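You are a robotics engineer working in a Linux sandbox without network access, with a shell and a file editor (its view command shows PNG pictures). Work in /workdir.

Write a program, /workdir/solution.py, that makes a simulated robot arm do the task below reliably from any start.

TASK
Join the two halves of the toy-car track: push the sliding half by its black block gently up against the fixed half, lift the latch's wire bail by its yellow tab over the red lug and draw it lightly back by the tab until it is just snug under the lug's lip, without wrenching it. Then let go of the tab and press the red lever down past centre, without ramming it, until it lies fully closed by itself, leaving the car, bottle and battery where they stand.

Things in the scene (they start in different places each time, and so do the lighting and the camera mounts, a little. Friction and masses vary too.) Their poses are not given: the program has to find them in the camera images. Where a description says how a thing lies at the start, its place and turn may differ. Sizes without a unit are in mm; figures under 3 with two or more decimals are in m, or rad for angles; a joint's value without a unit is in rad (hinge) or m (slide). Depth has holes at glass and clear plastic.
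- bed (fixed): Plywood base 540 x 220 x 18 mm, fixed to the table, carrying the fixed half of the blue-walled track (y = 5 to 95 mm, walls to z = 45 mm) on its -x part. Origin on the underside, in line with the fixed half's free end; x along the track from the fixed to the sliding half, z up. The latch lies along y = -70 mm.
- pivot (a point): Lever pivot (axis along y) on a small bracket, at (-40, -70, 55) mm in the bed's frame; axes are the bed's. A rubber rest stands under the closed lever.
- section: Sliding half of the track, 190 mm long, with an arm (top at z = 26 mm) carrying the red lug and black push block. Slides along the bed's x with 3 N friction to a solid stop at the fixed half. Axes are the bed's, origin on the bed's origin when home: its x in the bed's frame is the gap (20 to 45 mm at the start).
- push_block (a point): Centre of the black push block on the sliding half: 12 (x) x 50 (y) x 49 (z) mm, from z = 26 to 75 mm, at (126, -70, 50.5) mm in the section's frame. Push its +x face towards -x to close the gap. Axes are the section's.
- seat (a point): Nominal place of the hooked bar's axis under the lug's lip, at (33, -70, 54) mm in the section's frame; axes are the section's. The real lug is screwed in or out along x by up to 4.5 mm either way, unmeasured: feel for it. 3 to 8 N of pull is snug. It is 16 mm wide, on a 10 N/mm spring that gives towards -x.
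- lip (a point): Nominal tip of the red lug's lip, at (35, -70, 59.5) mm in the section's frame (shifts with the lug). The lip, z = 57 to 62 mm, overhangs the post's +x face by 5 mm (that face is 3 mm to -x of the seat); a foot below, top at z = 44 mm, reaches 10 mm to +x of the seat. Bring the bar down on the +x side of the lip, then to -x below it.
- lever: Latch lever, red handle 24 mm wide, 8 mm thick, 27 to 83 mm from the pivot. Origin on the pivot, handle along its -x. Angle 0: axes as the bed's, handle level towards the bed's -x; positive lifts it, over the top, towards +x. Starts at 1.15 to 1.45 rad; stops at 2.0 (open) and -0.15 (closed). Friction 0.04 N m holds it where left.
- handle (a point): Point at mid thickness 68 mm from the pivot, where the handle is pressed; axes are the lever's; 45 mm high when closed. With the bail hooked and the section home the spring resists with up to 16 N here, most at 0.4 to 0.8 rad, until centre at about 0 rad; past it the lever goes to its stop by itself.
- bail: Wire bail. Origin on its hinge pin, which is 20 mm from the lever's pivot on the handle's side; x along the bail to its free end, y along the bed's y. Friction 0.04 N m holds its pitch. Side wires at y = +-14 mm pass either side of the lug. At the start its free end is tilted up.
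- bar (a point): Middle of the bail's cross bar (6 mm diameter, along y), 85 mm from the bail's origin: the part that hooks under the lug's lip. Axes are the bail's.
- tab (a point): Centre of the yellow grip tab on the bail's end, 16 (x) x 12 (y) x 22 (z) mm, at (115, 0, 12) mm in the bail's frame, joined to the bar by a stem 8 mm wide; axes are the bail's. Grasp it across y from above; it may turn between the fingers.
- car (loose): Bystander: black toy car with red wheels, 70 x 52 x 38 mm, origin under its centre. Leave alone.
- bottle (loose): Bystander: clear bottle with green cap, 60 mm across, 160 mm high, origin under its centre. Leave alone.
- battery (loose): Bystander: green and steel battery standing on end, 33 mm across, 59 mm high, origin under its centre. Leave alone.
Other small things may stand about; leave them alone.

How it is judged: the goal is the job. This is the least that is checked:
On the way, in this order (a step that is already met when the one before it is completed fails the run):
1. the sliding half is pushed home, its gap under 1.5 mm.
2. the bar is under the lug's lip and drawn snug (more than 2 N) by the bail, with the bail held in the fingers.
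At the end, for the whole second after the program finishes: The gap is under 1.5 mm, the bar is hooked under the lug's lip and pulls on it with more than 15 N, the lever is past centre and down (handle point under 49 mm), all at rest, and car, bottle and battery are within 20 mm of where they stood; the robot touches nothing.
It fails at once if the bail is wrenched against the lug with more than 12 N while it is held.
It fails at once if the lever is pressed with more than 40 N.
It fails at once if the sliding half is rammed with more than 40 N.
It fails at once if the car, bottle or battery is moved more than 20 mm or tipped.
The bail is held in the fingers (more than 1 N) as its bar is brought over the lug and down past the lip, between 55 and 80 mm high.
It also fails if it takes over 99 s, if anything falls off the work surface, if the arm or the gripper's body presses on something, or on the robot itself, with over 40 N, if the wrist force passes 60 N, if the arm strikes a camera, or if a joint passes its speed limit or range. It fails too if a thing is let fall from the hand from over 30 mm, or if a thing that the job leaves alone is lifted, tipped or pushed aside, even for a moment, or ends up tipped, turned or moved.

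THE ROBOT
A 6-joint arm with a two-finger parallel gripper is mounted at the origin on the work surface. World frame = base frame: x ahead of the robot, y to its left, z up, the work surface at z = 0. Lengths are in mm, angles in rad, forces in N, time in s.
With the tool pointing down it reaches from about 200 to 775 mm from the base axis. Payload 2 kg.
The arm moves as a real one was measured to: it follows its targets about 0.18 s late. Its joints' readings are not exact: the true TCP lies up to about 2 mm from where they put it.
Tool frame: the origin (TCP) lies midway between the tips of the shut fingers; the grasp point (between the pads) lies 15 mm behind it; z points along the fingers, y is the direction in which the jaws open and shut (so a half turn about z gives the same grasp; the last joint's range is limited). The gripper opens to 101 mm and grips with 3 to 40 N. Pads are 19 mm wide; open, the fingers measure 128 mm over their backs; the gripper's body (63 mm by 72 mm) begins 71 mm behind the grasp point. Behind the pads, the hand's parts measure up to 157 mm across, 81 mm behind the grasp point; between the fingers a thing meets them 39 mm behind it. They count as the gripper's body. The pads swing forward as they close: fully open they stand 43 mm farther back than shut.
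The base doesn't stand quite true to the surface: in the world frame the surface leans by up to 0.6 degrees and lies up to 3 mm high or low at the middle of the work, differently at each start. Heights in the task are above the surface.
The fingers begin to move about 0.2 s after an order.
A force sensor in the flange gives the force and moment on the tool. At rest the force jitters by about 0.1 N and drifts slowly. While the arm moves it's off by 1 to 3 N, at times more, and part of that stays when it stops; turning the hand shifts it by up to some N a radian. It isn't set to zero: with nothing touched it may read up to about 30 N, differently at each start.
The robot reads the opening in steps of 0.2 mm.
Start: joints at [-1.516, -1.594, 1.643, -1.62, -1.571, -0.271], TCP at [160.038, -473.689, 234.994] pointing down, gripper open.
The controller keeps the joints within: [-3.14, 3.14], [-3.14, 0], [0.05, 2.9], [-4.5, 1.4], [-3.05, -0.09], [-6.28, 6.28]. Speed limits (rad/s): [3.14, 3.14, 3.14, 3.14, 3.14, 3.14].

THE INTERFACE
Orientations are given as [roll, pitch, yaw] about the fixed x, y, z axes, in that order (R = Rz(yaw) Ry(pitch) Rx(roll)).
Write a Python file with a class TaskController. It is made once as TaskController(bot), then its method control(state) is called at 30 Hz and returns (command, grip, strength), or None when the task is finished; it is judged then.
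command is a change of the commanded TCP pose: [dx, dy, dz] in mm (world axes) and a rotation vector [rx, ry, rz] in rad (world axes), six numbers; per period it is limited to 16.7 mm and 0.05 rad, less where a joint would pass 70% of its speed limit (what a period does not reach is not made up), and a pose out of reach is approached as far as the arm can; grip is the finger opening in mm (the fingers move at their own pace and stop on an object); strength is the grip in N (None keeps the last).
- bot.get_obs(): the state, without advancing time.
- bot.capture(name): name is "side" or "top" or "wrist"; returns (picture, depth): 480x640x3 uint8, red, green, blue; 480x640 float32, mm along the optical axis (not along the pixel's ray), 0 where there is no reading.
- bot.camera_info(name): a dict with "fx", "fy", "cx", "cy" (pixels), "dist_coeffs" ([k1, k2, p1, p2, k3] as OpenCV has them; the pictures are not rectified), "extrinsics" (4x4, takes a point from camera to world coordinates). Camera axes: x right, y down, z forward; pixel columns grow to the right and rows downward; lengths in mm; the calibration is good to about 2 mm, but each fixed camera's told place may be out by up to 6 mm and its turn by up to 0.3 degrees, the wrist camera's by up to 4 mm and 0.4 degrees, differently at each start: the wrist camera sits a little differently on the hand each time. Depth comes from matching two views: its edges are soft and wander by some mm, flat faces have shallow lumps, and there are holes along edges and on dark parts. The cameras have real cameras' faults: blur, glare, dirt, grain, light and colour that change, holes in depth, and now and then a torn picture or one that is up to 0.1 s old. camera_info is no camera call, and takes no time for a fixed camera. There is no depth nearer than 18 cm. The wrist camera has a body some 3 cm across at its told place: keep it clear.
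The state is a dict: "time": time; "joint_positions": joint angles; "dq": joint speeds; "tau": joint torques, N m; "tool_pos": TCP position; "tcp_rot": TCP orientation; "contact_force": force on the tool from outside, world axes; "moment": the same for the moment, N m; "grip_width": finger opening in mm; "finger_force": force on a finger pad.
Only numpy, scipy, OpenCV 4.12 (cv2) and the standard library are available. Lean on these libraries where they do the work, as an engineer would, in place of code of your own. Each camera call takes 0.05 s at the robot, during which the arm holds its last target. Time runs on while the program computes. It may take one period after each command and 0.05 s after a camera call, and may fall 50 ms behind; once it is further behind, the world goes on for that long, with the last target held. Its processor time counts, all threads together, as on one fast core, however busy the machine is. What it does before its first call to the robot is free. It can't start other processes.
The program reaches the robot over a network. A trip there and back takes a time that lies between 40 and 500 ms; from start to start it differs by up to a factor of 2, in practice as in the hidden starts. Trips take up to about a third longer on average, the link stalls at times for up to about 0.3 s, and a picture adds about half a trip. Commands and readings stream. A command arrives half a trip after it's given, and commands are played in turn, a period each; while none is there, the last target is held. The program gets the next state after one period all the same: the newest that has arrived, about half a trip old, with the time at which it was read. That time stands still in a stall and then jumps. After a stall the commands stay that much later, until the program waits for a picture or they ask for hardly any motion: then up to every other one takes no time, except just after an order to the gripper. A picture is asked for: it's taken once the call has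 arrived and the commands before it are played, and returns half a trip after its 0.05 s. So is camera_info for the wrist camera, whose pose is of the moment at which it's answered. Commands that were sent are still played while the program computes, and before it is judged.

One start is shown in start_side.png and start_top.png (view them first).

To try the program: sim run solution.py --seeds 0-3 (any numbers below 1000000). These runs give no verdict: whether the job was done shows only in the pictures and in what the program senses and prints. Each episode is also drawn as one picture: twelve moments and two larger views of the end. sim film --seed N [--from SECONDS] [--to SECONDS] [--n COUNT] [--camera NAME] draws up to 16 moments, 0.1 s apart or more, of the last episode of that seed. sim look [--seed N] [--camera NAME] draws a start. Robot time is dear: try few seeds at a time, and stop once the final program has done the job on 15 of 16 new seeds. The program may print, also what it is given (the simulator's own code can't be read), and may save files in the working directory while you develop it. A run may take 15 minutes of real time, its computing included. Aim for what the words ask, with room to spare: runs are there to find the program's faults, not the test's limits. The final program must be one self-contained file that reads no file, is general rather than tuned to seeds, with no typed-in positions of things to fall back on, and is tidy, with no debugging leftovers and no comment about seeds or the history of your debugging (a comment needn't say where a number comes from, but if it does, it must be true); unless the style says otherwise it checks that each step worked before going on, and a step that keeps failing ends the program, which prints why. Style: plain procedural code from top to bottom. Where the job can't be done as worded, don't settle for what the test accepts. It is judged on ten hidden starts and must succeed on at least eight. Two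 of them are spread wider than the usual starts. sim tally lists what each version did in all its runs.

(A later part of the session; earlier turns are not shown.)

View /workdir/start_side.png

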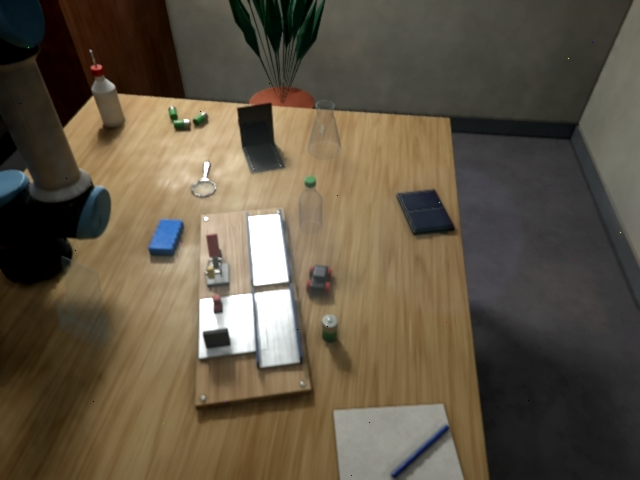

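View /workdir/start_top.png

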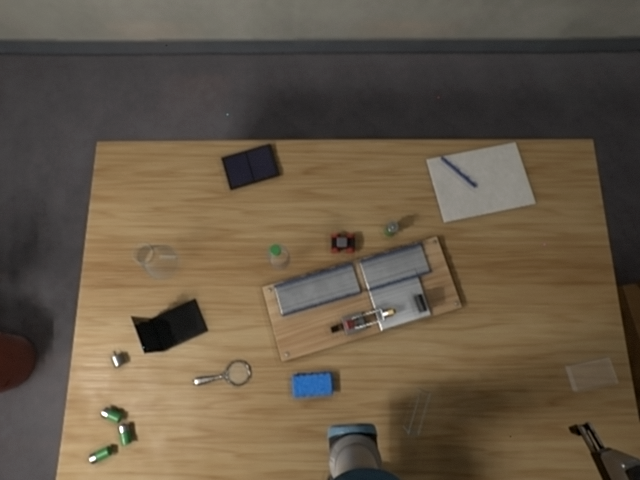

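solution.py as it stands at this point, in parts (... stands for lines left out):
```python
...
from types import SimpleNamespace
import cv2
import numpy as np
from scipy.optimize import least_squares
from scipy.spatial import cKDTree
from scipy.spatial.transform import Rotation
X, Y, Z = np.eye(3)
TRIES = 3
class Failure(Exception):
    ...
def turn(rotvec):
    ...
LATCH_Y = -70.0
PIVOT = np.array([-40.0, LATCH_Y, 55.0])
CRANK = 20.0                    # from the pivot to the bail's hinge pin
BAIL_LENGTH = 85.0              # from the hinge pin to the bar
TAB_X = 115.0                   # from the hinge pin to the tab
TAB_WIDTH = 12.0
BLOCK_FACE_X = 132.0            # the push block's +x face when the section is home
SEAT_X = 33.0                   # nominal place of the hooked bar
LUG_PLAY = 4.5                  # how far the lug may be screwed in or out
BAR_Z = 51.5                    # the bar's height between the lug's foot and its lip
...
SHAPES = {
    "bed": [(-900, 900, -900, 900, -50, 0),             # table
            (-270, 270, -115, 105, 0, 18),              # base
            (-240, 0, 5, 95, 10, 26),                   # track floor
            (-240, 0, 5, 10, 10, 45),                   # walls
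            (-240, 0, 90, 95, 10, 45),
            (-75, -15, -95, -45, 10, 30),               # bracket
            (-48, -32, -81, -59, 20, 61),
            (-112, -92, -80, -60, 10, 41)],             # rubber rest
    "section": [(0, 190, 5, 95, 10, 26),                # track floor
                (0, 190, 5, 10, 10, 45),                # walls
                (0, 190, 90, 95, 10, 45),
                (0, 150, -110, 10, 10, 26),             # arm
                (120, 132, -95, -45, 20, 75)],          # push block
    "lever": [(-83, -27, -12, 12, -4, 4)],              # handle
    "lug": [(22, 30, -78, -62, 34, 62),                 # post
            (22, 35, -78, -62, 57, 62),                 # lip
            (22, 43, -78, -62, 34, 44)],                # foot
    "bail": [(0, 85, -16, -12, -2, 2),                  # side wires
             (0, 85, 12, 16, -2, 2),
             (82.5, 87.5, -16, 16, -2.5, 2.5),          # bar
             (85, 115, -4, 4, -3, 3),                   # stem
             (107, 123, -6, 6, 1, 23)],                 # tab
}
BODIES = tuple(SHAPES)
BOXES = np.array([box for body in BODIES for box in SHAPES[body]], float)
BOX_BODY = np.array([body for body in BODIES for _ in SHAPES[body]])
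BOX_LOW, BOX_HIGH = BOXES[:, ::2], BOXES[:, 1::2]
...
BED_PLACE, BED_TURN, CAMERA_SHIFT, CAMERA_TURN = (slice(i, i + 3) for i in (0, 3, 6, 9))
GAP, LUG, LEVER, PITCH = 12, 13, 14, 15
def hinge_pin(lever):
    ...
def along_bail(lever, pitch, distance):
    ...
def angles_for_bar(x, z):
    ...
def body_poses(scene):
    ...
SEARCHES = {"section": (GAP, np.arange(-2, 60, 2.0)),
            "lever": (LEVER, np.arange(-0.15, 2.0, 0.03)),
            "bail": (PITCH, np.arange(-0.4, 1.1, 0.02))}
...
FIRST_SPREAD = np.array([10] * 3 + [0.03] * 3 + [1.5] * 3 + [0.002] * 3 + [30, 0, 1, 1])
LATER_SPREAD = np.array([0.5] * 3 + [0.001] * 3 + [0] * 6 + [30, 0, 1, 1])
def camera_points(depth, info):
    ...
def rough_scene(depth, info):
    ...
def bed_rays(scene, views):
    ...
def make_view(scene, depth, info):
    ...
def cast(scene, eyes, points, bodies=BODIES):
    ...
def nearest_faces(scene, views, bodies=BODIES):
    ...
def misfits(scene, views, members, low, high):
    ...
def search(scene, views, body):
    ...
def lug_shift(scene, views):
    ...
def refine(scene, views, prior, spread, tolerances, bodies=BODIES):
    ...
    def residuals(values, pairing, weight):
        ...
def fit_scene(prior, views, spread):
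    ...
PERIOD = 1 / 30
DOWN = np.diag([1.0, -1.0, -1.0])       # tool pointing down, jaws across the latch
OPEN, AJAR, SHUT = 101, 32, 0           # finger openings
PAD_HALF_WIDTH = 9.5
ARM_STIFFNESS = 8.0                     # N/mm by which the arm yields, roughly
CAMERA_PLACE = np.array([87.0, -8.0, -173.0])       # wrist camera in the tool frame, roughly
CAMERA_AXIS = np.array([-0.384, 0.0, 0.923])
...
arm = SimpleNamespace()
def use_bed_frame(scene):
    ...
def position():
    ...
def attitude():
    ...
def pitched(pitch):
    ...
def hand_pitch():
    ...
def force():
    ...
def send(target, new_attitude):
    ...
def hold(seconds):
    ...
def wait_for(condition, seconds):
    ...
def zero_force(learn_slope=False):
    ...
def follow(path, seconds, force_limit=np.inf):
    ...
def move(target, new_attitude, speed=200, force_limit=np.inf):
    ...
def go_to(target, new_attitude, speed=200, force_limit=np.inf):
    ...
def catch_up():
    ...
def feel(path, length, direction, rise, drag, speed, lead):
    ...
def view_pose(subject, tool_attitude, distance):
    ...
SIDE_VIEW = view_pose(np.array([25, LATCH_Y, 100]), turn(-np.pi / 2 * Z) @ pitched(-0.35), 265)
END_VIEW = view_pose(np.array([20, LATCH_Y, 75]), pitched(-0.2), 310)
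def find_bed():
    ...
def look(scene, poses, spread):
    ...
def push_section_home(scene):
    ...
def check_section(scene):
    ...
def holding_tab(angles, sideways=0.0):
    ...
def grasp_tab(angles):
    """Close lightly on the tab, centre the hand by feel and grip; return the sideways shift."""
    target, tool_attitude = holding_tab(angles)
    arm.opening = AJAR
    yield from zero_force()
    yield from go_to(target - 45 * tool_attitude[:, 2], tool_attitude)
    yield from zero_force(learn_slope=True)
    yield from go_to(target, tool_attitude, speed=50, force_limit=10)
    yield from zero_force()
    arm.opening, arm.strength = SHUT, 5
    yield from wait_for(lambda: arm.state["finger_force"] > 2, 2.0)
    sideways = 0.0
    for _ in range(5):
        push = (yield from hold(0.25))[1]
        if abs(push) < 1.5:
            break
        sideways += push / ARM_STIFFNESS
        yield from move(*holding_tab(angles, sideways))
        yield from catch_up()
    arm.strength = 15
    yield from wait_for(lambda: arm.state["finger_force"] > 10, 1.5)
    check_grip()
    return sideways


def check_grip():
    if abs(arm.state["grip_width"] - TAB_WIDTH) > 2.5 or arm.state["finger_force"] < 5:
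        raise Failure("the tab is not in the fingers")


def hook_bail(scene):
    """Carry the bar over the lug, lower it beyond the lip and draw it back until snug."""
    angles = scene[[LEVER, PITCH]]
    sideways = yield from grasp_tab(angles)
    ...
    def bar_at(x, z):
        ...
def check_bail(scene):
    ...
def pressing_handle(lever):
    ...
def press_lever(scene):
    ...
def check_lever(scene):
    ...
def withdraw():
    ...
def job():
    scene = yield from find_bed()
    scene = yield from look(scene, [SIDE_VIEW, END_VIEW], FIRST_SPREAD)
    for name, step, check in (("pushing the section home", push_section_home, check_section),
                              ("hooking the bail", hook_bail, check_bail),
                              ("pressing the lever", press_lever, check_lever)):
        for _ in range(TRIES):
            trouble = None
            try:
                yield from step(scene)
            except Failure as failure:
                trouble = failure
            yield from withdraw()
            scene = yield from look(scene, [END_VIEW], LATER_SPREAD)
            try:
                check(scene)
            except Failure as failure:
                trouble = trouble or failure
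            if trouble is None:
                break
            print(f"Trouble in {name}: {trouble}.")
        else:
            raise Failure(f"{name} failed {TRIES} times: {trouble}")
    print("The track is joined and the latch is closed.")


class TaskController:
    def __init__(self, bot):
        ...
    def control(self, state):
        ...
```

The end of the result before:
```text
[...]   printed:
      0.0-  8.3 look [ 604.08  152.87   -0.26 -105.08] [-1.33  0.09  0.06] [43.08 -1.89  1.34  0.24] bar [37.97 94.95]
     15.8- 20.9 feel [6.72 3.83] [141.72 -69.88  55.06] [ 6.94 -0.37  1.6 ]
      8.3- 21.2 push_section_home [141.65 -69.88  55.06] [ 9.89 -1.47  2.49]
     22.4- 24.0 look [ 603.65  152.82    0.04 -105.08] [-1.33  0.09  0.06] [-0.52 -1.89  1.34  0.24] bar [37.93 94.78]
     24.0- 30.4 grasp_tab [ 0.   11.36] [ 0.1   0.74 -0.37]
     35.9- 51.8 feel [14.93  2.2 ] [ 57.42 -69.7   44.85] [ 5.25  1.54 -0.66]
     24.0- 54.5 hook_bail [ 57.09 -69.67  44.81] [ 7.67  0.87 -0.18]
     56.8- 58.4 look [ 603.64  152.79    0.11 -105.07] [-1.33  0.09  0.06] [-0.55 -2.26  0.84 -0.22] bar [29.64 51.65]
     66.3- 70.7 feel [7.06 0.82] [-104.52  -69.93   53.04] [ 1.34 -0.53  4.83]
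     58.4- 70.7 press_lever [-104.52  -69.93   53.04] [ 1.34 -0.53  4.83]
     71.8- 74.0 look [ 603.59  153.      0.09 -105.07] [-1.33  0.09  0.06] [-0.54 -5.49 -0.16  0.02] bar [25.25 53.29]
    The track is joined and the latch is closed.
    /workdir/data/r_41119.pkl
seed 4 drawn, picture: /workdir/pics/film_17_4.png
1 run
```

```bash
cd /workdir; python3 - <<'E'
s=open('solution.py').read()
def rep(a,b):
    global s
    assert s.count(a)==1,a
    s=s.replace(a,b)
rep('''            check_grip()
            return
''','''            check_grip()
            print(f"The bail is snug at {pull:.1f} N.")
            return
''')
rep('''    print("The track is joined and the latch is closed.")
''','''    print(f"The latch is closed: gap {scene[GAP]:.1f} mm, lever at {scene[LEVER]:.2f} rad.")
''')
rep('''    arm.opening, arm.strength = SHUT, 5
''','''    arm.opening, arm.strength = SHUT, 5
''')
open('solution.py','w').write(s)
E
awk 'length>100' solution.py; sed -n '95,620p' solution.py
```

```text
    pin = hinge_pin(lever)
    return np.array([lever, np.arctan2(z - pin[2], x - pin[0])])


def body_poses(scene):
    """The origin and axes of each body."""
    return {"bed": (np.zeros(3), np.eye(3)),
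            "section": (scene[GAP] * X, np.eye(3)),
            "lever": (PIVOT, turn(scene[LEVER] * Y)),
            "lug": ((scene[GAP] + scene[LUG]) * X, np.eye(3)),
            "bail": (hinge_pin(scene[LEVER]), turn(-scene[PITCH] * Y))}


# ---------------------------------------------------------------- vision

# For a body that is searched for: its value in the scene, and the values to try.
SEARCHES = {"section": (GAP, np.arange(-2, 60, 2.0)),
            "lever": (LEVER, np.arange(-0.15, 2.0, 0.03)),
            "bail": (PITCH, np.arange(-0.4, 1.1, 0.02))}
# How far each value of the scene may be from its earlier estimate; 0 keeps it fixed.
FIRST_SPREAD = np.array([10] * 3 + [0.03] * 3 + [1.5] * 3 + [0.002] * 3 + [30, 0, 1, 1])
LATER_SPREAD = np.array([0.5] * 3 + [0.001] * 3 + [0] * 6 + [30, 0, 1, 1])


def camera_points(depth, info):
    """The depth picture as points in the camera's frame, without those on its edges."""
    depth = cv2.medianBlur(depth, 3)
    jump = cv2.morphologyEx(depth, cv2.MORPH_GRADIENT, np.ones((3, 3), np.uint8))
    rows, cols = np.nonzero((depth > 0) & (jump < 0.025 * depth))
    if len(rows) < 0.1 * depth.size:
        raise Failure("the picture has hardly any depth")
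    matrix = np.array([[info["fx"], 0, info["cx"]], [0, info["fy"], info["cy"]], [0, 0, 1]])
    pixels = np.column_stack([cols, rows]).astype(float).reshape(-1, 1, 2)
    rays = cv2.undistortPoints(pixels, matrix, np.array(info["dist_coeffs"], float))
    return np.column_stack([rays.reshape(-1, 2), np.ones(len(rows))]) * depth[rows, cols, None]


def rough_scene(depth, info):
    """Find the bed by matching its relief against a height map from the top camera."""
    extrinsics = np.array(info["extrinsics"])
    points = camera_points(depth, info) @ extrinsics[:3, :3].T + extrinsics[:3, 3]
    cell, cells, corner = 5.0, 280, np.array([-150.0, -700.0])
    index = np.floor((points[:, :2] - corner) / cell).astype(int)
    keep = ((index >= 0) & (index < cells)).all(axis=1) & (np.abs(points[:, 2]) < 200)
    points, index = points[keep], index[keep, 1] * cells + index[keep, 0]

    basis = np.column_stack([points[:, :2], np.ones(len(points))])
    height = points[:, 2]
    for tolerance in (20, 10, 6, 5, 4):
        level = np.flatnonzero(np.abs(height) < tolerance)[::7]
        table = np.linalg.lstsq(basis[level], points[level, 2], rcond=None)[0]
        height = points[:, 2] - basis @ table

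    tallest = 30
    sums, counts = (cv2.blur(np.bincount(index, weights, cells ** 2).reshape(cells, cells), (3, 3))
                    for weights in (np.clip(height, 0, tallest), np.ones(len(index))))
    relief = (sums / np.maximum(counts, 1e-3)).astype(np.float32)

    scene = np.zeros(16)
    scene[GAP] = 32                         # mid-range, for the template; measured later
    scene[LUG] = LUG_PLAY                   # until it is seen, keep clear of any lug
    y, x = np.mgrid[-135 + cell / 2:135:cell, -290 + cell / 2:290:cell]
    template = np.zeros(x.shape, np.float32)
    for body, shift in (("bed", 0), ("section", scene[GAP])):
        for x0, x1, y0, y1, _, top in SHAPES[body]:
            inside = (x > x0 + shift) & (x < x1 + shift) & (y > y0) & (y < y1)
            template[inside] = np.maximum(template[inside], min(top, tallest))

    matches = []
    for degrees in range(-180, 180, 2):
        warp = cv2.getRotationMatrix2D(((cells - 1) / 2, (cells - 1) / 2), degrees, 1)
        turned = cv2.warpAffine(relief, warp, (cells, cells))
        error, _, spot, _ = cv2.minMaxLoc(cv2.matchTemplate(turned, template, cv2.TM_SQDIFF))
        middle = np.add(spot, (np.array(template.shape[::-1]) - 1) / 2)
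        matches.append((error, degrees, cv2.invertAffineTransform(warp) @ [*middle, 1]))
    error, degrees, middle = min(matches, key=lambda match: match[0])
    if np.sqrt(error / template.size) > 8:
        raise Failure("nothing in the top camera's picture has the bed's shape")
    xy = corner + (middle + 0.5) * cell
    scene[BED_PLACE] = *xy, table @ [*xy, 1]
    scene[BED_TURN] = np.radians(degrees) * Z
    return scene


def bed_rays(scene, views):
    """Eye and measured point, in the bed's frame, of each ray of the wrist-camera views."""
    bed_axes = turn(scene[BED_TURN])
    eyes, clouds = [], []
    for points, extrinsics in views:
        axes = bed_axes.T @ extrinsics[:3, :3]
        eye = bed_axes.T @ (extrinsics[:3, 3] - scene[BED_PLACE]) + axes @ scene[CAMERA_SHIFT]
        eyes.append(np.broadcast_to(eye, points.shape))
        clouds.append(points @ (axes @ turn(scene[CAMERA_TURN])).T + eye)
    return np.vstack(eyes), np.vstack(clouds)


def make_view(scene, depth, info):
    """A view: extrinsics and a sample of the points around the bed, half from the latch."""
    points, extrinsics = camera_points(depth, info), np.array(info["extrinsics"])
    x, y, z = bed_rays(scene, [(points, extrinsics)])[1].T
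    near = (np.abs(x) < 260) & (y > -135) & (y < 100) & (z < 200)
    latch = near & (np.abs(y - LATCH_Y) < 35) & (z > 38)
    rng = np.random.default_rng(0)
    picks = [rng.permutation(np.flatnonzero(mask))[:2000] for mask in (latch, near & ~latch)]
    if min(len(pick) for pick in picks) < 300:
        raise Failure("the wrist camera does not see the latch")
    return points[np.concatenate(picks)], extrinsics


def cast(scene, eyes, points, bodies=BODIES):
    """Cast rays at the model.

    Returns for each ray how far beyond its measured point it meets the bodies (infinite if it
    does not), the box that it meets, and the axis and the coordinate of the face there.
    """
    poses = body_poses(scene)
    lengths = np.linalg.norm(points - eyes, axis=1)
    rays = (points - eyes) / lengths[:, None]
    reach, face = np.full(len(rays), np.inf), np.zeros(len(rays))
    box, axis = np.zeros((2, len(rays)), int)
    for body in bodies:
        origin, axes = poses[body]
        start, way = (axes.T @ (eyes - origin).T), axes.T @ rays.T + 1e-12
        for index in np.flatnonzero(BOX_BODY == body):
            low, high = BOX_LOW[index, :, None], BOX_HIGH[index, :, None]
            front, back = np.where(way > 0, low, high), np.where(way > 0, high, low)
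            entries = (front - start) / way
            entry = entries.max(axis=0)
            hit = np.flatnonzero((entry < ((back - start) / way).min(axis=0)) & (entry < reach))
            reach[hit], box[hit], axis[hit] = entry[hit], index, entries[:, hit].argmax(axis=0)
            face[hit] = front[axis[hit], hit]
    return reach - lengths, box, axis, face


def nearest_faces(scene, views, bodies=BODIES):
    """For each measured point the nearest face that its view would show: body and corners."""
    eyes, points = bed_rays(scene, views)
    miss, box, axis, face = cast(scene, eyes, points, bodies)
    rays = (points - eyes) / np.linalg.norm(points - eyes, axis=1, keepdims=True)
    hits = points + np.minimum(miss, 1e3)[:, None] * rays
    # With the eye among the coordinates, a point is only paired within its own view.
    nearest = cKDTree(np.hstack([hits, eyes])).query(np.hstack([points, eyes]))[1]
    low, high = BOX_LOW[box], BOX_HIGH[box]
    low[np.arange(len(box)), axis] = high[np.arange(len(box)), axis] = face
    members = {body: np.flatnonzero(BOX_BODY[box[nearest]] == body) for body in bodies}
    return members, low[nearest], high[nearest]


def misfits(scene, views, members, low, high):
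    """The distance of each measured point from the face that it is paired with."""
    points, poses = bed_rays(scene, views)[1], body_poses(scene)
    for body, own in members.items():
        origin, axes = poses[body]
        points[own] = (points[own] - origin) @ axes
    return np.linalg.norm(points - np.clip(points, low, high), axis=1)


def search(scene, views, body):
    """Place a body where it explains most points, together with the bodies listed before it."""
    index, values = SEARCHES[body]
    scene = scene.copy()
    eyes, points = (array[::3] for array in bed_rays(scene, views))
    others = cast(scene, eyes, points, BODIES[:BODIES.index(body)])[0]
    scores = []
    for value in values:
        scene[index] = value
        miss = np.minimum(others, cast(scene, eyes, points, [body])[0])
        scores.append(np.exp(-(miss / 6) ** 2).sum())
    scene[index] = values[np.argmax(scores)]
    return scene


def lug_shift(scene, views):
    """The lug's shift, from the two ends of its top face; unchanged if that is hidden."""
    x0, x1, _, _, _, top = SHAPES["lug"][1]
    x, y, z = bed_rays(scene, views)[1].T
    x = x - scene[GAP] - (x0 + x1) / 2
    x = x[(np.abs(x) < 16) & (np.abs(y - LATCH_Y) < 7) & (np.abs(z - top) < 1.5)]
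    if len(x) < 20:
        return scene[LUG]
    ends = np.percentile(x, [4, 96])
    return ends.mean() if 0.65 < np.ptp(ends) / (x1 - x0) < 1.2 else scene[LUG]


def refine(scene, views, prior, spread, tolerances, bodies=BODIES):
    """Draw the model onto the measured points, pairing them anew for each tolerance."""
    scene, free = scene.copy(), spread > 0

    def residuals(values, pairing, weight):
        trial = scene.copy()
        trial[free] = values
        return np.concatenate([weight * misfits(trial, views, *pairing),
                               (values - prior[free]) / spread[free]])

    for tolerance in tolerances:
        pairing = nearest_faces(scene, views, bodies)
        weight = 0.3 / (1 + (misfits(scene, views, *pairing) / tolerance) ** 2)
        scene[free] = least_squares(residuals, scene[free], method="lm", max_nfev=1,
                                    args=(pairing, weight)).x
    return scene


def fit_scene(prior, views, spread):
    """Fit bed and section first, then the latch, and make sure that the result fits."""
    scene, track = prior, ("bed", "section")
    track_spread = spread * (np.arange(len(spread)) <= GAP)
    for tolerances in ((12, 10, 8), (8, 6, 5, 4)):
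        scene = search(scene, views, "section")
        scene = refine(scene, views, prior, track_spread, tolerances, track)
    scene = search(scene, views, "lever")
    scene[LUG] = lug_shift(scene, views)
    scene = refine(search(scene, views, "bail"), views, prior, spread, (4, 3, 2, 2, 1.5, 1.5))
    scene[LUG] = lug_shift(scene, views)

    for view in views:
        members, low, high = nearest_faces(scene, [view])
        fits = misfits(scene, [view], members, low, high) < 2
        for body in ("bed", *SEARCHES):
            if fits[members[body]].sum() < max(40, 0.6 * len(members[body])):
                raise Failure(f"the wrist camera's picture does not match the {body}")
    return scene


# ---------------------------------------------------------------- motion

PERIOD = 1 / 30
DOWN = np.diag([1.0, -1.0, -1.0])       # tool pointing down, jaws across the latch
OPEN, AJAR, SHUT = 101, 32, 0           # finger openings
PAD_HALF_WIDTH = 9.5
ARM_STIFFNESS = 8.0                     # N/mm by which the arm yields, roughly
CAMERA_PLACE = np.array([87.0, -8.0, -173.0])       # wrist camera in the tool frame, roughly
CAMERA_AXIS = np.array([-0.384, 0.0, 0.923])

# The robot: its last state, the commanded pose (target, attitude) and grip, the force
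# sensor's zero, and the frame (place, axes) in which poses and forces are expressed.
arm = SimpleNamespace()


def use_bed_frame(scene):
    place, axes = scene[BED_PLACE], turn(scene[BED_TURN])
    arm.target = axes.T @ (arm.axes @ arm.target + arm.place - place)
    arm.attitude = axes.T @ arm.axes @ arm.attitude
    arm.place, arm.axes = place, axes


def position():
    return arm.axes.T @ (arm.state["tool_pos"] - arm.place)


def attitude():
    return arm.axes.T @ Rotation.from_euler("xyz", arm.state["tcp_rot"]).as_matrix()


def pitched(pitch):
    return turn(-pitch * Y) @ DOWN


def hand_pitch():
    return np.arcsin(attitude()[2, 0])


def force():
    """The force on the tool, less the sensor's zero, which shifts with the hand's pitch."""
    zero = arm.zero + arm.zero_slope * (hand_pitch() - arm.zero_pitch)
    return arm.axes.T @ arm.state["contact_force"] - zero


def send(target, new_attitude):
    """Command a pose for one period."""
    shift = target - arm.target
    twist = Rotation.from_matrix(new_attitude @ arm.attitude.T).as_rotvec()
    arm.target, arm.attitude = target, new_attitude
    command = np.concatenate([arm.axes @ shift, arm.axes @ twist])
    arm.state = yield command, arm.opening, arm.strength


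def hold(seconds):
    """Stay put; return the mean force."""
    forces = []
    for _ in range(round(seconds / PERIOD)):
        yield from send(arm.target, arm.attitude)
        forces.append(force())
    return np.mean(forces, axis=0)


def wait_for(condition, seconds):
    """Stay put until the condition is met or the time is up; return whether it is met."""
    for _ in range(round(seconds / PERIOD)):
        if condition():
            return True
        yield from send(arm.target, arm.attitude)
    return condition()


def zero_force(learn_slope=False):
    """Zero the sensor in free space; a change of pitch since the last time gives the slope."""
    error = yield from hold(0.2)
    turned = hand_pitch() - arm.zero_pitch
    arm.zero = arm.zero + arm.zero_slope * turned + error
    arm.zero_pitch += turned
    if learn_slope and abs(turned) > 0.2:
        arm.zero_slope = arm.zero_slope + error / turned


def follow(path, seconds, force_limit=np.inf):
    """Run smoothly through the poses path(0) to path(1)."""
    count = int(np.ceil(seconds / PERIOD))
    for s in np.arange(1, count + 1) / count:
        yield from send(*path(s * s * (3 - 2 * s)))
        if np.linalg.norm(force()) > force_limit:
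            raise Failure(f"the hand met more than {force_limit} N on its way")


def move(target, new_attitude, speed=200, force_limit=np.inf):
    """Move in a straight line."""
    start, start_attitude = arm.target, arm.attitude
    twist = Rotation.from_matrix(new_attitude @ start_attitude.T).as_rotvec()
    seconds = max(0.4, np.linalg.norm(target - start) / speed, np.linalg.norm(twist) / 0.7)
    yield from follow(lambda s: (start + s * (target - start), turn(s * twist) @ start_attitude),
                      seconds, force_limit)


def go_to(target, new_attitude, speed=200, force_limit=np.inf):
    """Move through free space and wait until there, making up for what was not reached."""
    for _ in range(TRIES):
        yield from move(target, new_attitude, speed, force_limit)
        if (yield from wait_for(lambda: np.linalg.norm(position() - target) < 0.2, 2.0)):
            return
        arm.target, arm.attitude = position(), attitude()
    raise Failure("the arm cannot reach its place")


def catch_up():
    """Wait until the arm, which may be yielding to a force, has played out its commands."""
    yield from wait_for(lambda: np.linalg.norm(position() - arm.target) < 1.5, 1.5)
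    yield from hold(0.3)


def feel(path, length, direction, rise, drag, speed, lead):
    """Creep along path(distance) until the force against the direction rises by `rise`.

    The rise is counted from the drag felt a little earlier on the way; `drag` stands in
    for that at first. Readings come late, so the hand slows down whenever its command is
    more than `lead` ahead of them: that bounds the force that it can run into.
    Returns the distance commanded and the drag before the contact.
    """
    start = position() @ direction
    distance, places, resistances = 0.0, [], []
    while distance < length:
        places.append(position() @ direction - start)
        resistances.append(-force() @ direction)
        earlier = [resistance for place, resistance in zip(places, resistances)
                   if max(0.7, places[-1] - 2.0) < place < places[-1] - 0.8]
        if len(earlier) >= 3:
            drag = np.median(earlier)
        if np.mean(resistances[-2:]) > drag + rise:
            return distance, drag
        ahead = (arm.target - position()) @ direction - max(drag, 0) / ARM_STIFFNESS
        distance += PERIOD * (speed if ahead < lead else 0.3)
        yield from send(*path(distance))
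    raise Failure("the hand felt no stop where there should be one")


# ---------------------------------------------------------------- looking

def view_pose(subject, tool_attitude, distance):
    """The pose in which the wrist camera looks at the subject from a distance."""
    return subject - tool_attitude @ (CAMERA_PLACE + distance * CAMERA_AXIS), tool_attitude


SIDE_VIEW = view_pose(np.array([25, LATCH_Y, 100]), turn(-np.pi / 2 * Z) @ pitched(-0.35), 265)
END_VIEW = view_pose(np.array([20, LATCH_Y, 75]), pitched(-0.2), 310)


def find_bed():
    for _ in range(TRIES):
        yield from hold(PERIOD)
        try:
            return rough_scene(arm.bot.capture("top")[1], arm.bot.camera_info("top"))
        except Failure as failure:
            print(f"Looking for the bed: {failure}.")
    raise Failure("the bed cannot be found")


def look(scene, poses, spread):
    """Take a wrist-camera picture from each pose and fit the scene to them."""
    use_bed_frame(scene)
    arm.opening = OPEN
    for _ in range(TRIES):
        try:
            views = []
            for pose in poses:
                yield from go_to(*pose)
                yield from wait_for(lambda: arm.state["grip_width"] > OPEN - 5, 1.0)
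                yield from hold(0.1)
                depth = arm.bot.capture("wrist")[1]
                views.append(make_view(scene, depth, arm.bot.camera_info("wrist")))
            scene = fit_scene(scene, views, spread)
        except Failure as failure:
            print(f"Looking at the latch: {failure}.")
        else:
            use_bed_frame(scene)
            return scene
    raise Failure("the latch cannot be made out")


# ---------------------------------------------------------------- the steps

def push_section_home(scene):
    """Push the block with the side of the shut fingers until the section is at its stop."""
    arm.opening, arm.strength = SHUT, 30
    home = np.array([BLOCK_FACE_X + PAD_HALF_WIDTH, LATCH_Y, 55])
    start = home + (scene[GAP] + 10) * X
    yield from move(start + 60 * Z, DOWN)
    yield from go_to(start, DOWN, speed=80)
    yield from zero_force()
    nearly = home + 5.5 * X
    yield from move(nearly, DOWN, speed=15, force_limit=15)
    yield from catch_up()
    yield from feel(lambda distance: (nearly - distance * X, DOWN), 11, -X,
                    rise=3, drag=5, speed=2.0, lead=0.9)
    yield from hold(0.3)


def check_section(scene):
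    if scene[GAP] > 1.5:
        raise Failure(f"the gap is {scene[GAP]:.1f} mm")


def holding_tab(angles, sideways=0.0):
    """The pose of a hand that holds the tab squarely, for (lever angle, bail pitch)."""
    lever, pitch = angles
    return along_bail(lever, pitch, TAB_X) + sideways * Y, pitched(pitch)


def grasp_tab(angles):
    """Close lightly on the tab, centre the hand by feel and grip; return the sideways shift."""
    target, tool_attitude = holding_tab(angles)
    arm.opening = AJAR
    yield from zero_force()
    yield from go_to(target - 45 * tool_attitude[:, 2], tool_attitude)
    yield from zero_force(learn_slope=True)
    yield from go_to(target, tool_attitude, speed=50, force_limit=10)
    yield from zero_force()
    arm.opening, arm.strength = SHUT, 5
    yield from wait_for(lambda: arm.state["finger_force"] > 2, 2.0)
    sideways = 0.0
    for _ in range(5):
        push = (yield from hold(0.25))[1]
        if abs(push) < 1.5:
            break
        sideways += push / ARM_STIFFNESS
        yield from move(*holding_tab(angles, sideways))
        yield from catch_up()
    arm.strength = 15
    yield from wait_for(lambda: arm.state["finger_force"] > 10, 1.5)
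    check_grip()
    return sideways


def check_grip():
    if abs(arm.state["grip_width"] - TAB_WIDTH) > 2.5 or arm.state["finger_force"] < 5:
        raise Failure("the tab is not in the fingers")


def hook_bail(scene):
    """Carry the bar over the lug, lower it beyond the lip and draw it back until snug."""
    angles = scene[[LEVER, PITCH]]
    sideways = yield from grasp_tab(angles)

    beyond = SEAT_X + np.clip(scene[LUG], -LUG_PLAY, LUG_PLAY) + 11
    high = min(along_bail(*angles, BAIL_LENGTH)[2], 80)
    over = angles_for_bar(beyond, high)

    def bar_at(x, z):
        # Further back than any seat the linkage nears its dead centre: go straight on there.
        limited = max(x, SEAT_X - 3)
        target, tool_attitude = holding_tab(angles_for_bar(limited, z), sideways)
        return target + (x - limited) * X, tool_attitude

    yield from follow(lambda s: holding_tab(angles + s * (over - angles), sideways), 2.0, 14)
    yield from follow(lambda s: bar_at(beyond, high + s * (BAR_Z - high)), 2.5, 14)
    yield from catch_up()
    check_grip()

    # The hinges' friction drags as much as a snug bail pulls, so only the rise counts as pull.
    length = beyond - (SEAT_X - LUG_PLAY) + 7
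    drawn, drag = yield from feel(lambda distance: bar_at(beyond - distance, BAR_Z), length, -X,
                                  rise=3, drag=7.5, speed=1.2, lead=0.7)
    for _ in range(5):
        yield from hold(1.0)
        pull = (yield from hold(0.2))[0] - drag
        if pull > 4.5:
            check_grip()
            print(f"The bail is snug at {pull:.1f} N.")
            return
        drawn += min((5.8 - pull) / 5, 0.6)
        yield from move(*bar_at(beyond - drawn, BAR_Z))
    raise Failure("the bail does not come snug")


def check_bail(scene):
    check_section(scene)
    x, _, z = along_bail(scene[LEVER], scene[PITCH], BAIL_LENGTH)
    if not -6 < x - SEAT_X - scene[LUG] < 3.5 or abs(z - BAR_Z) > 5:
        raise Failure(f"the bar is not under the lip but at x = {x:.1f}, z = {z:.1f} mm")


def pressing_handle(lever):
    """The pose in which the edge of the fingertips lies on the handle's upper face."""
    return PIVOT + turn(lever * Y) @ [-74, 0, 4] + PAD_HALF_WIDTH * X, DOWN


def press_lever(scene):
    """Follow the handle's arc to centre with shut fingers, then creep down to its stop."""
    arm.opening, arm.strength = SHUT, 30
    lever = max(scene[LEVER], 0) + 0.18
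    start, _ = pressing_handle(lever)
    yield from move(np.array([start[0], LATCH_Y, 165]), DOWN)
    yield from go_to(start, DOWN, speed=70)
    yield from zero_force()
    yield from follow(lambda s: pressing_handle((1 - s) * lever), 1 + 3 * lever, force_limit=28)
    yield from catch_up()
    centre = arm.target
    yield from feel(lambda distance: (centre - distance * Z, DOWN), 17, -Z,
                    rise=3, drag=5, speed=3.0, lead=1.0)
```

```bash
cd /workdir; python3 - <<'E'
s=open('solution.py').read()
def rep(a,b):
    global s
    assert s.count(a)==1,a
    s=s.replace(a,b)
rep('''    high = min(along_bail(*angles, BAIL_LENGTH)[2], 80)
    over = angles_for_bar(beyond, high)
''','''    high = min(along_bail(*angles, BAIL_LENGTH)[2], 75)
    above = np.array([angles[0], np.arcsin((high - hinge_pin(angles[0])[2]) / BAIL_LENGTH)])
    over = angles_for_bar(beyond, high)
''')
rep('''    yield from follow(lambda s: holding_tab(angles + s * (over - angles), sideways), 2.0, 14)
''','''    yield from follow(lambda s: holding_tab(angles + s * (above - angles), sideways), 1.5, 14)
    yield from follow(lambda s: holding_tab(above + s * (over - above), sideways), 1.5, 14)
''')
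rep("# Further back than any seat the linkage nears its dead centre: go straight on there.","# Behind the nominal seat the linkage soon nears its dead centre: go straight on there.")
open('solution.py','w').write(s)
E
sim run solution.py --seeds 100-103
```

```text
seed 100: ran (60.93 s, 1.74 s of it while the program computed)
  peaks (forces smoothed over 0.04 s; joint_speed as a share of its limit): {'wrist_N': 11.57, 'joint_speed': 0.63}
  printed:
    The bail is snug at 4.6 N.
    The latch is closed: gap 0.0 mm, lever at -0.15 rad.
seed 101: ran (61.27 s, 1.72 s of it while the program computed)
  peaks (forces smoothed over 0.04 s; joint_speed as a share of its limit): {'wrist_N': 12.59, 'joint_speed': 0.54}
  printed:
    The bail is snug at 5.5 N.
    The latch is closed: gap -0.5 mm, lever at -0.15 rad.
seed 102: ran (62.23 s, 1.76 s of it while the program computed)
  peaks (forces smoothed over 0.04 s; joint_speed as a share of its limit): {'wrist_N': 11.09, 'joint_speed': 0.55}
  printed:
    The bail is snug at 5.3 N.
    The latch is closed: gap -0.4 mm, lever at -0.16 rad.
seed 103: ran (61.73 s, 1.7 s of it while the program computed)
  peaks (forces smoothed over 0.04 s; joint_speed as a share of its limit): {'wrist_N': 13.2, 'joint_speed': 0.47}
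  printed:
    The bail is snug at 5.3 N.
    The latch is closed: gap 0.4 mm, lever at -0.14 rad.
seed 100 drawn, picture: /workdir/pics/film_21_100.png
seed 101 drawn, picture: /workdir/pics/film_21_101.png
seed 102 drawn, picture: /workdir/pics/film_21_102.png
seed 103 drawn, picture: /workdir/pics/film_21_103.png
4 run
```

```bash
cd /workdir; sim film --seed 100 --from 24 --to 57 --n 16 --camera wrist
```

View /workdir/pics/film_21_100.png

```text
picture: /workdir/pics/part_0_100.png
```

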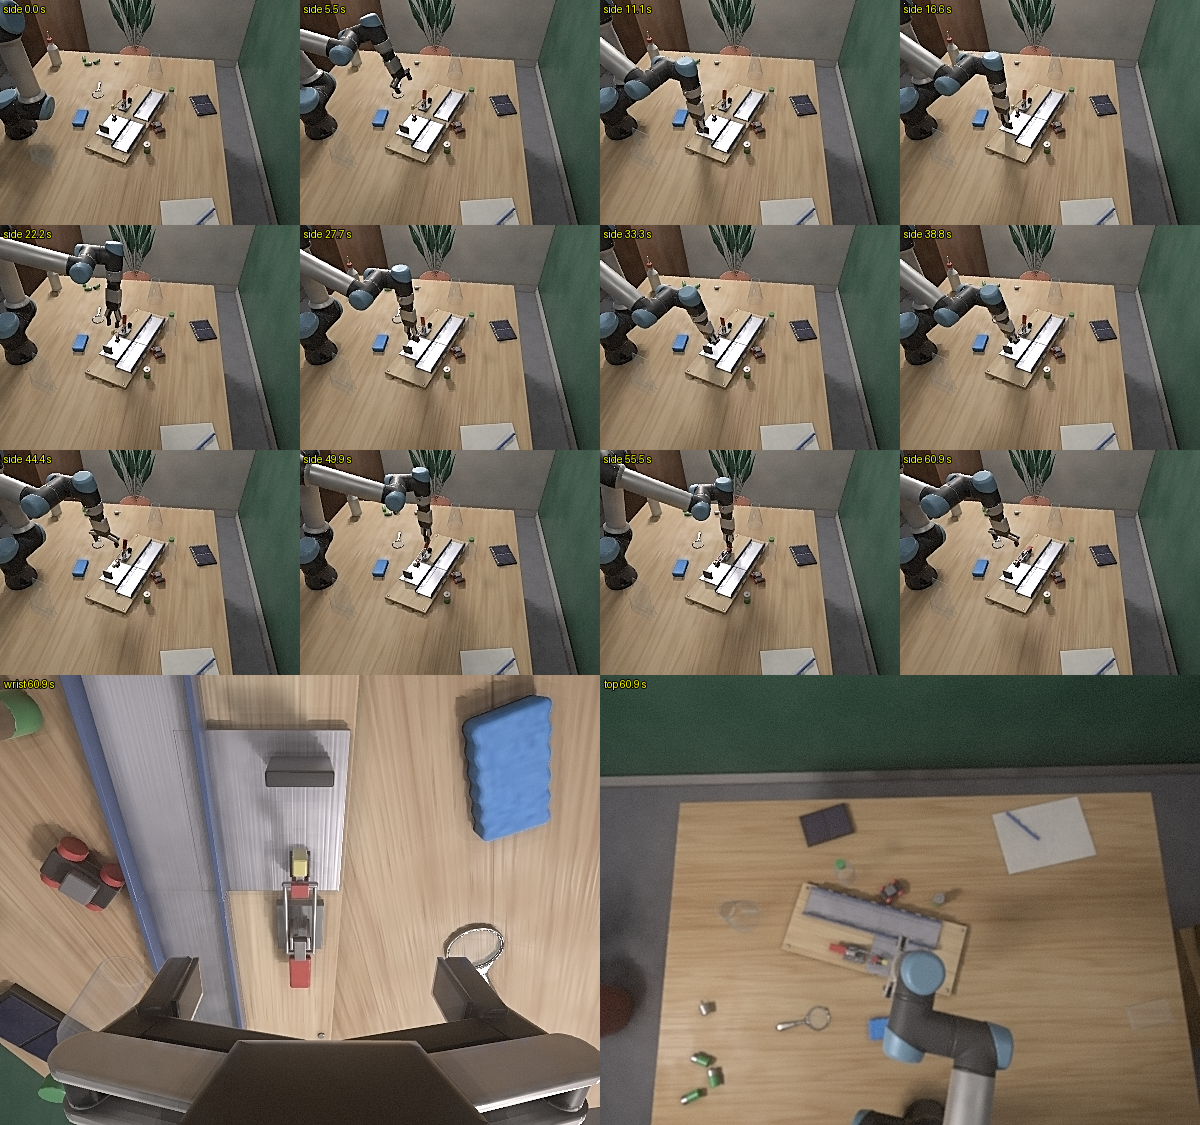

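```bash
cd /workdir; sim run solution.py --seeds 104-109 | grep -v drawn; sim run solution.py --seeds 110-115 | grep -v drawn
```

```text
seed 104: ran (60.78 s, 1.74 s of it while the program computed)
  peaks (forces smoothed over 0.04 s; joint_speed as a share of its limit): {'wrist_N': 10.89, 'joint_speed': 0.63}
  printed:
    The bail is snug at 5.8 N.
    The latch is closed: gap -0.3 mm, lever at -0.16 rad.
seed 105: ran (60.6 s, 1.67 s of it while the program computed)
  peaks (forces smoothed over 0.04 s; joint_speed as a share of its limit): {'wrist_N': 12.33, 'joint_speed': 0.54}
  printed:
    The bail is snug at 5.2 N.
    The latch is closed: gap 0.0 mm, lever at -0.15 rad.
seed 106: ran (61.28 s, 1.72 s of it while the program computed)
  peaks (forces smoothed over 0.04 s; joint_speed as a share of its limit): {'wrist_N': 14.65, 'joint_speed': 0.43}
  printed:
    The bail is snug at 5.2 N.
    The latch is closed: gap -0.2 mm, lever at -0.15 rad.
seed 107: ran (59.9 s, 1.7 s of it while the program computed)
  peaks (forces smoothed over 0.04 s; joint_speed as a share of its limit): {'wrist_N': 12.94, 'joint_speed': 0.51}
  printed:
    The bail is snug at 5.6 N.
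    The latch is closed: gap 0.5 mm, lever at -0.14 rad.
seed 108: ran (63.26 s, 1.64 s of it while the program computed)
  peaks (forces smoothed over 0.04 s; joint_speed as a share of its limit): {'wrist_N': 11.15, 'joint_speed': 0.57}
  printed:
    The bail is snug at 5.5 N.
    The latch is closed: gap -0.0 mm, lever at -0.16 rad.
seed 109: ran (61.79 s, 1.63 s of it while the program computed)
  peaks (forces smoothed over 0.04 s; joint_speed as a share of its limit): {'wrist_N': 10.9, 'joint_speed': 0.62}
  printed:
    The bail is snug at 4.8 N.
    The latch is closed: gap 0.2 mm, lever at -0.15 rad.
6 run
seed 110: ran (62.53 s, 1.68 s of it while the program computed)
  peaks (forces smoothed over 0.04 s; joint_speed as a share of its limit): {'wrist_N': 9.45, 'joint_speed': 0.49}
  printed:
    The bail is snug at 5.0 N.
    The latch is closed: gap -0.4 mm, lever at -0.15 rad.
seed 111: ran (62.24 s, 1.61 s of it while the program computed)
  peaks (forces smoothed over 0.04 s; joint_speed as a share of its limit): {'wrist_N': 12.91, 'joint_speed': 0.52}
  printed:
    The bail is snug at 5.2 N.
    The latch is closed: gap -0.6 mm, lever at -0.17 rad.
seed 112: ran (63.53 s, 1.71 s of it while the program computed)
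  peaks (forces smoothed over 0.04 s; joint_speed as a share of its limit): {'wrist_N': 12.17, 'joint_speed': 0.65}
  printed:
    The bail is snug at 4.8 N.
    The latch is closed: gap 0.1 mm, lever at -0.15 rad.
seed 113: ran (62.61 s, 1.68 s of it while the program computed)
  peaks (forces smoothed over 0.04 s; joint_speed as a share of its limit): {'wrist_N': 13.55, 'joint_speed': 0.49}
  printed:
    The bail is snug at 5.1 N.
    The latch is closed: gap -0.1 mm, lever at -0.15 rad.
seed 114: ran (60.55 s, 1.6 s of it while the program computed)
  peaks (forces smoothed over 0.04 s; joint_speed as a share of its limit): {'wrist_N': 13.18, 'joint_speed': 0.45}
  printed:
    The bail is snug at 5.3 N.
    The latch is closed: gap -0.2 mm, lever at -0.15 rad.
seed 115: ran (64.01 s, 1.7 s of it while the program computed)
  peaks (forces smoothed over 0.04 s; joint_speed as a share of its limit): {'wrist_N': 13.35, 'joint_speed': 0.5}
  printed:
    The bail is snug at 5.4 N.
    The latch is closed: gap -0.3 mm, lever at -0.15 rad.
6 run
```

```bash
cd /workdir; python3 - <<'E'
import cv2,glob,numpy as np
W=[];B=[]
for s in range(100,116):
    im=cv2.imread(glob.glob(f'pics/film_*_{s}.png')[0])
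    w=cv2.resize(im[740:1010,190:370],None,fx=1.3,fy=1.3); cv2.putText(w,str(s),(3,18),0,.6,(0,0,255),2); W.append(w)
    a,b=im[50:225,60:240],im[500:675,960:1140]
    B.append(cv2.resize(np.hstack([a,b]),(468,228)))
cv2.imwrite('m.png',np.vstack([np.hstack(W[:8]),np.hstack(W[8:])]+[np.hstack(B[i:i+4]) for i in range(0,16,4)]))
E
sim tally; grep -n -i "seed\|debug\|open(" solution.py
```

View /workdir/m.png

```text
version 1, dev/cap0.py: 2 runs, on seeds 0-1; peak wrist force 0 N, highest fall 0 mm, largest shift of a thing to be left alone 0 mm
version 2, dev/cap1.py: 1 runs, on seeds 0; peak wrist force 1 N, highest fall 0 mm, largest shift of a thing to be left alone 0 mm
version 3, dev/try.py: 1 runs, on seeds 0; peak wrist force 11 N, highest fall 0 mm, largest shift of a thing to be left alone 0 mm
version 4, dev/try.py: 3 runs, on seeds 1-3; peak wrist force 13 N, highest fall 0 mm, largest shift of a thing to be left alone 0 mm
version 5, dev/try.py: 4 runs, on seeds 2,4-6; peak wrist force 12 N, highest fall 0 mm, largest shift of a thing to be left alone 0 mm
version 6, dev/try.py: 5 runs, on seeds 4-5,7-9; peak wrist force 13 N, highest fall 0 mm, largest shift of a thing to be left alone 0 mm
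version 7, dev/slow.py: 1 runs, on seeds 4; peak wrist force 11 N, highest fall 0 mm, largest shift of a thing to be left alone 0 mm
version 8, solution.py as it stands: 16 runs, on seeds 100-115; peak wrist force 15 N, highest fall 0 mm, largest shift of a thing to be left alone 0 mm
```

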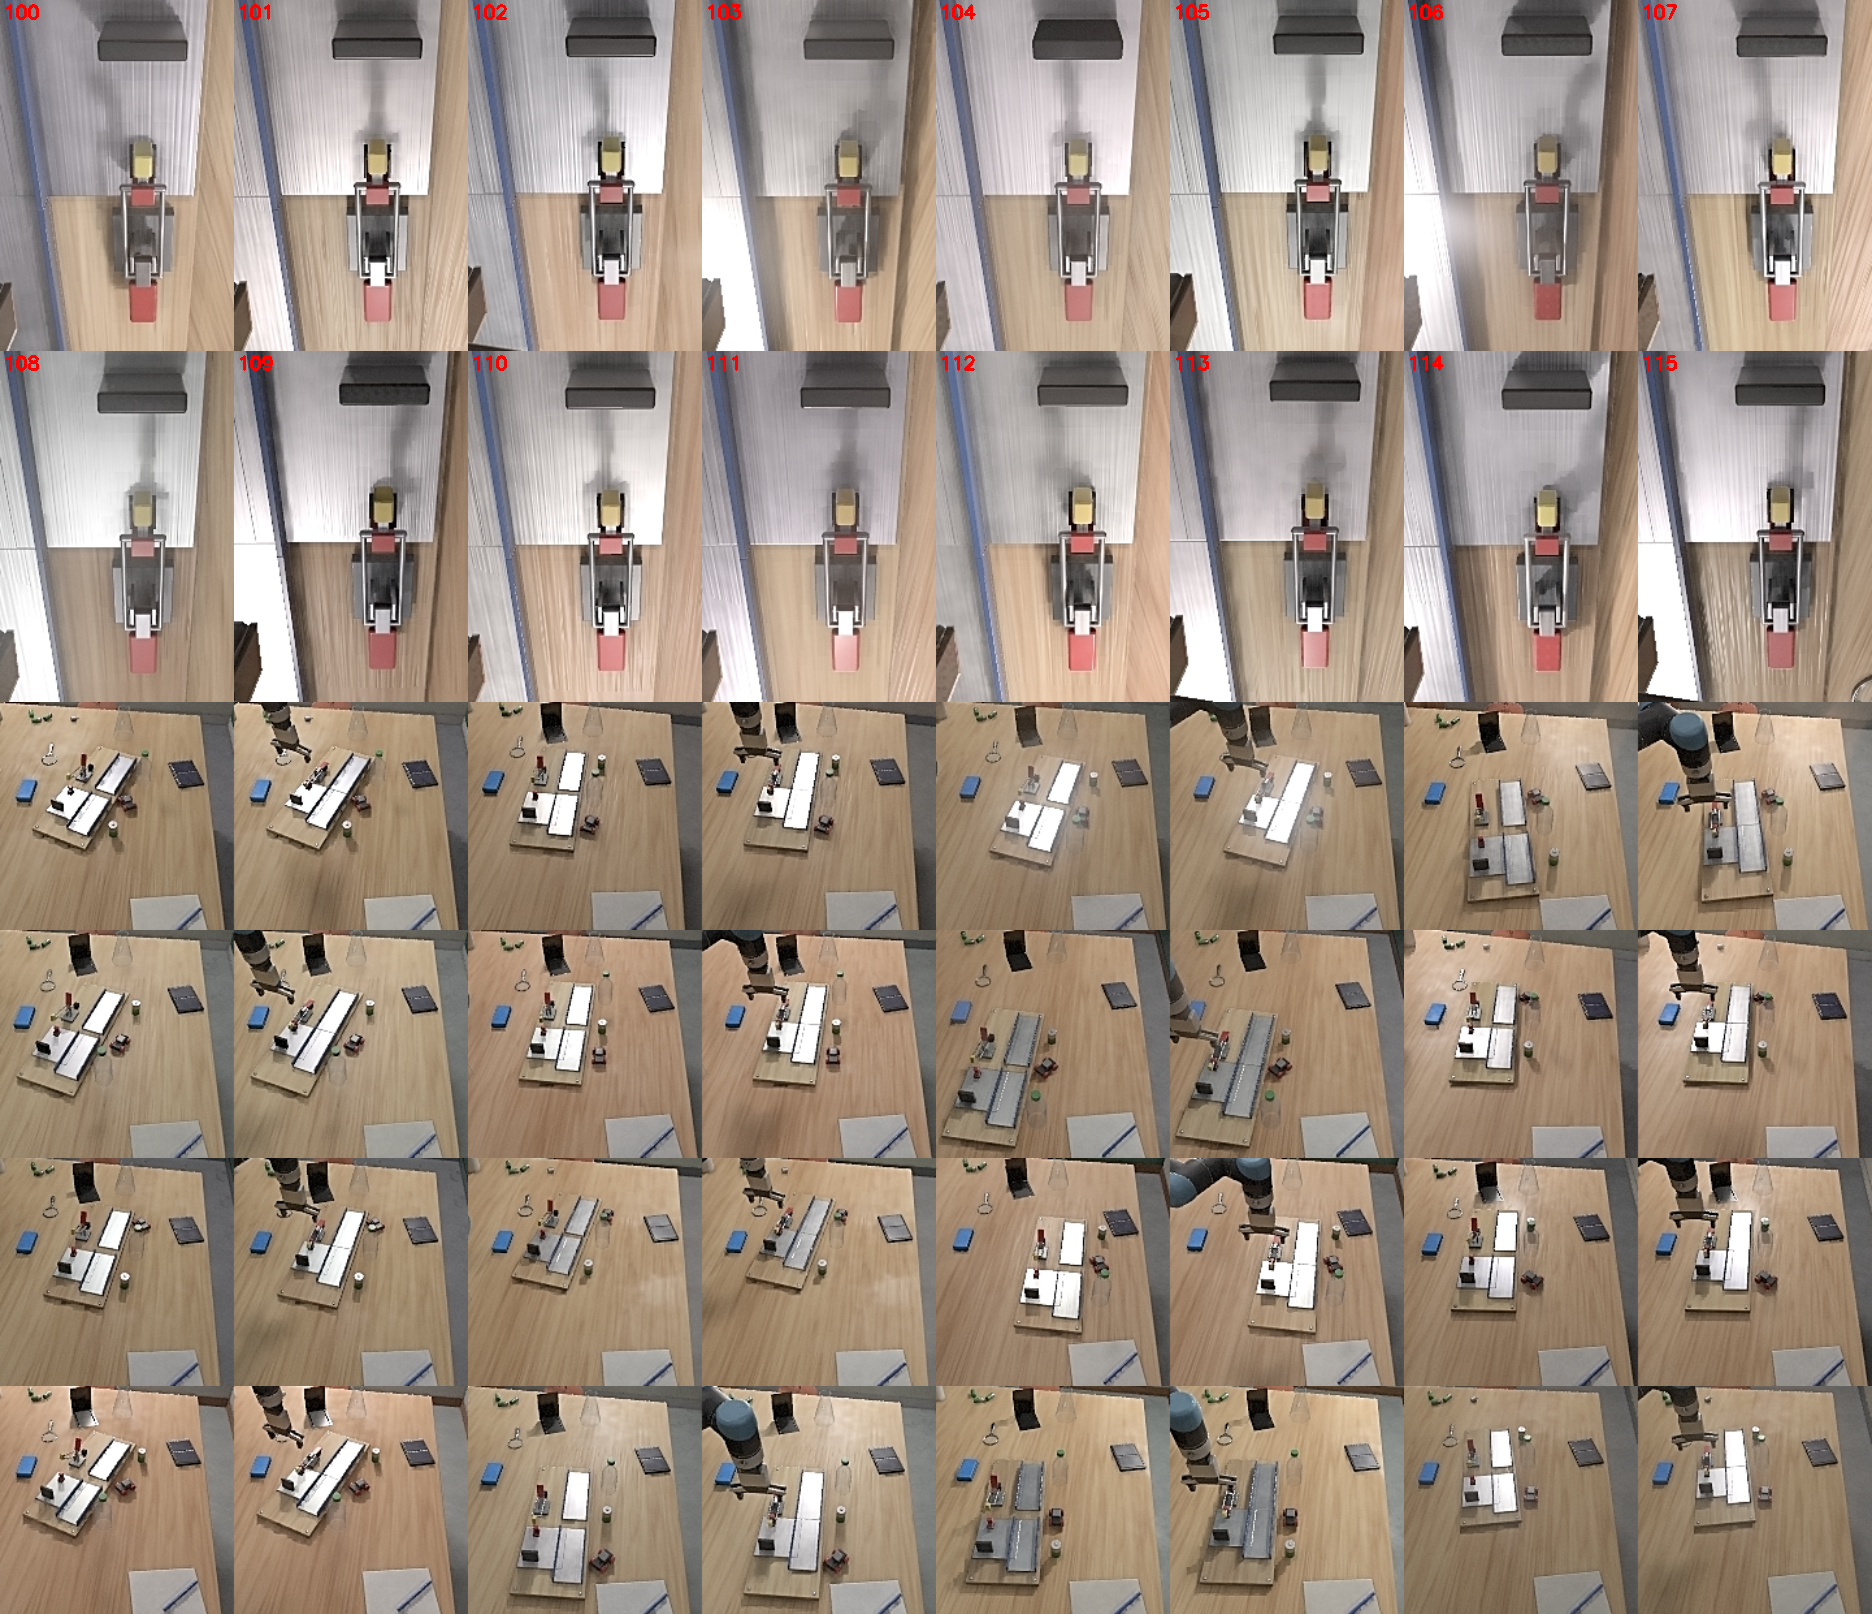

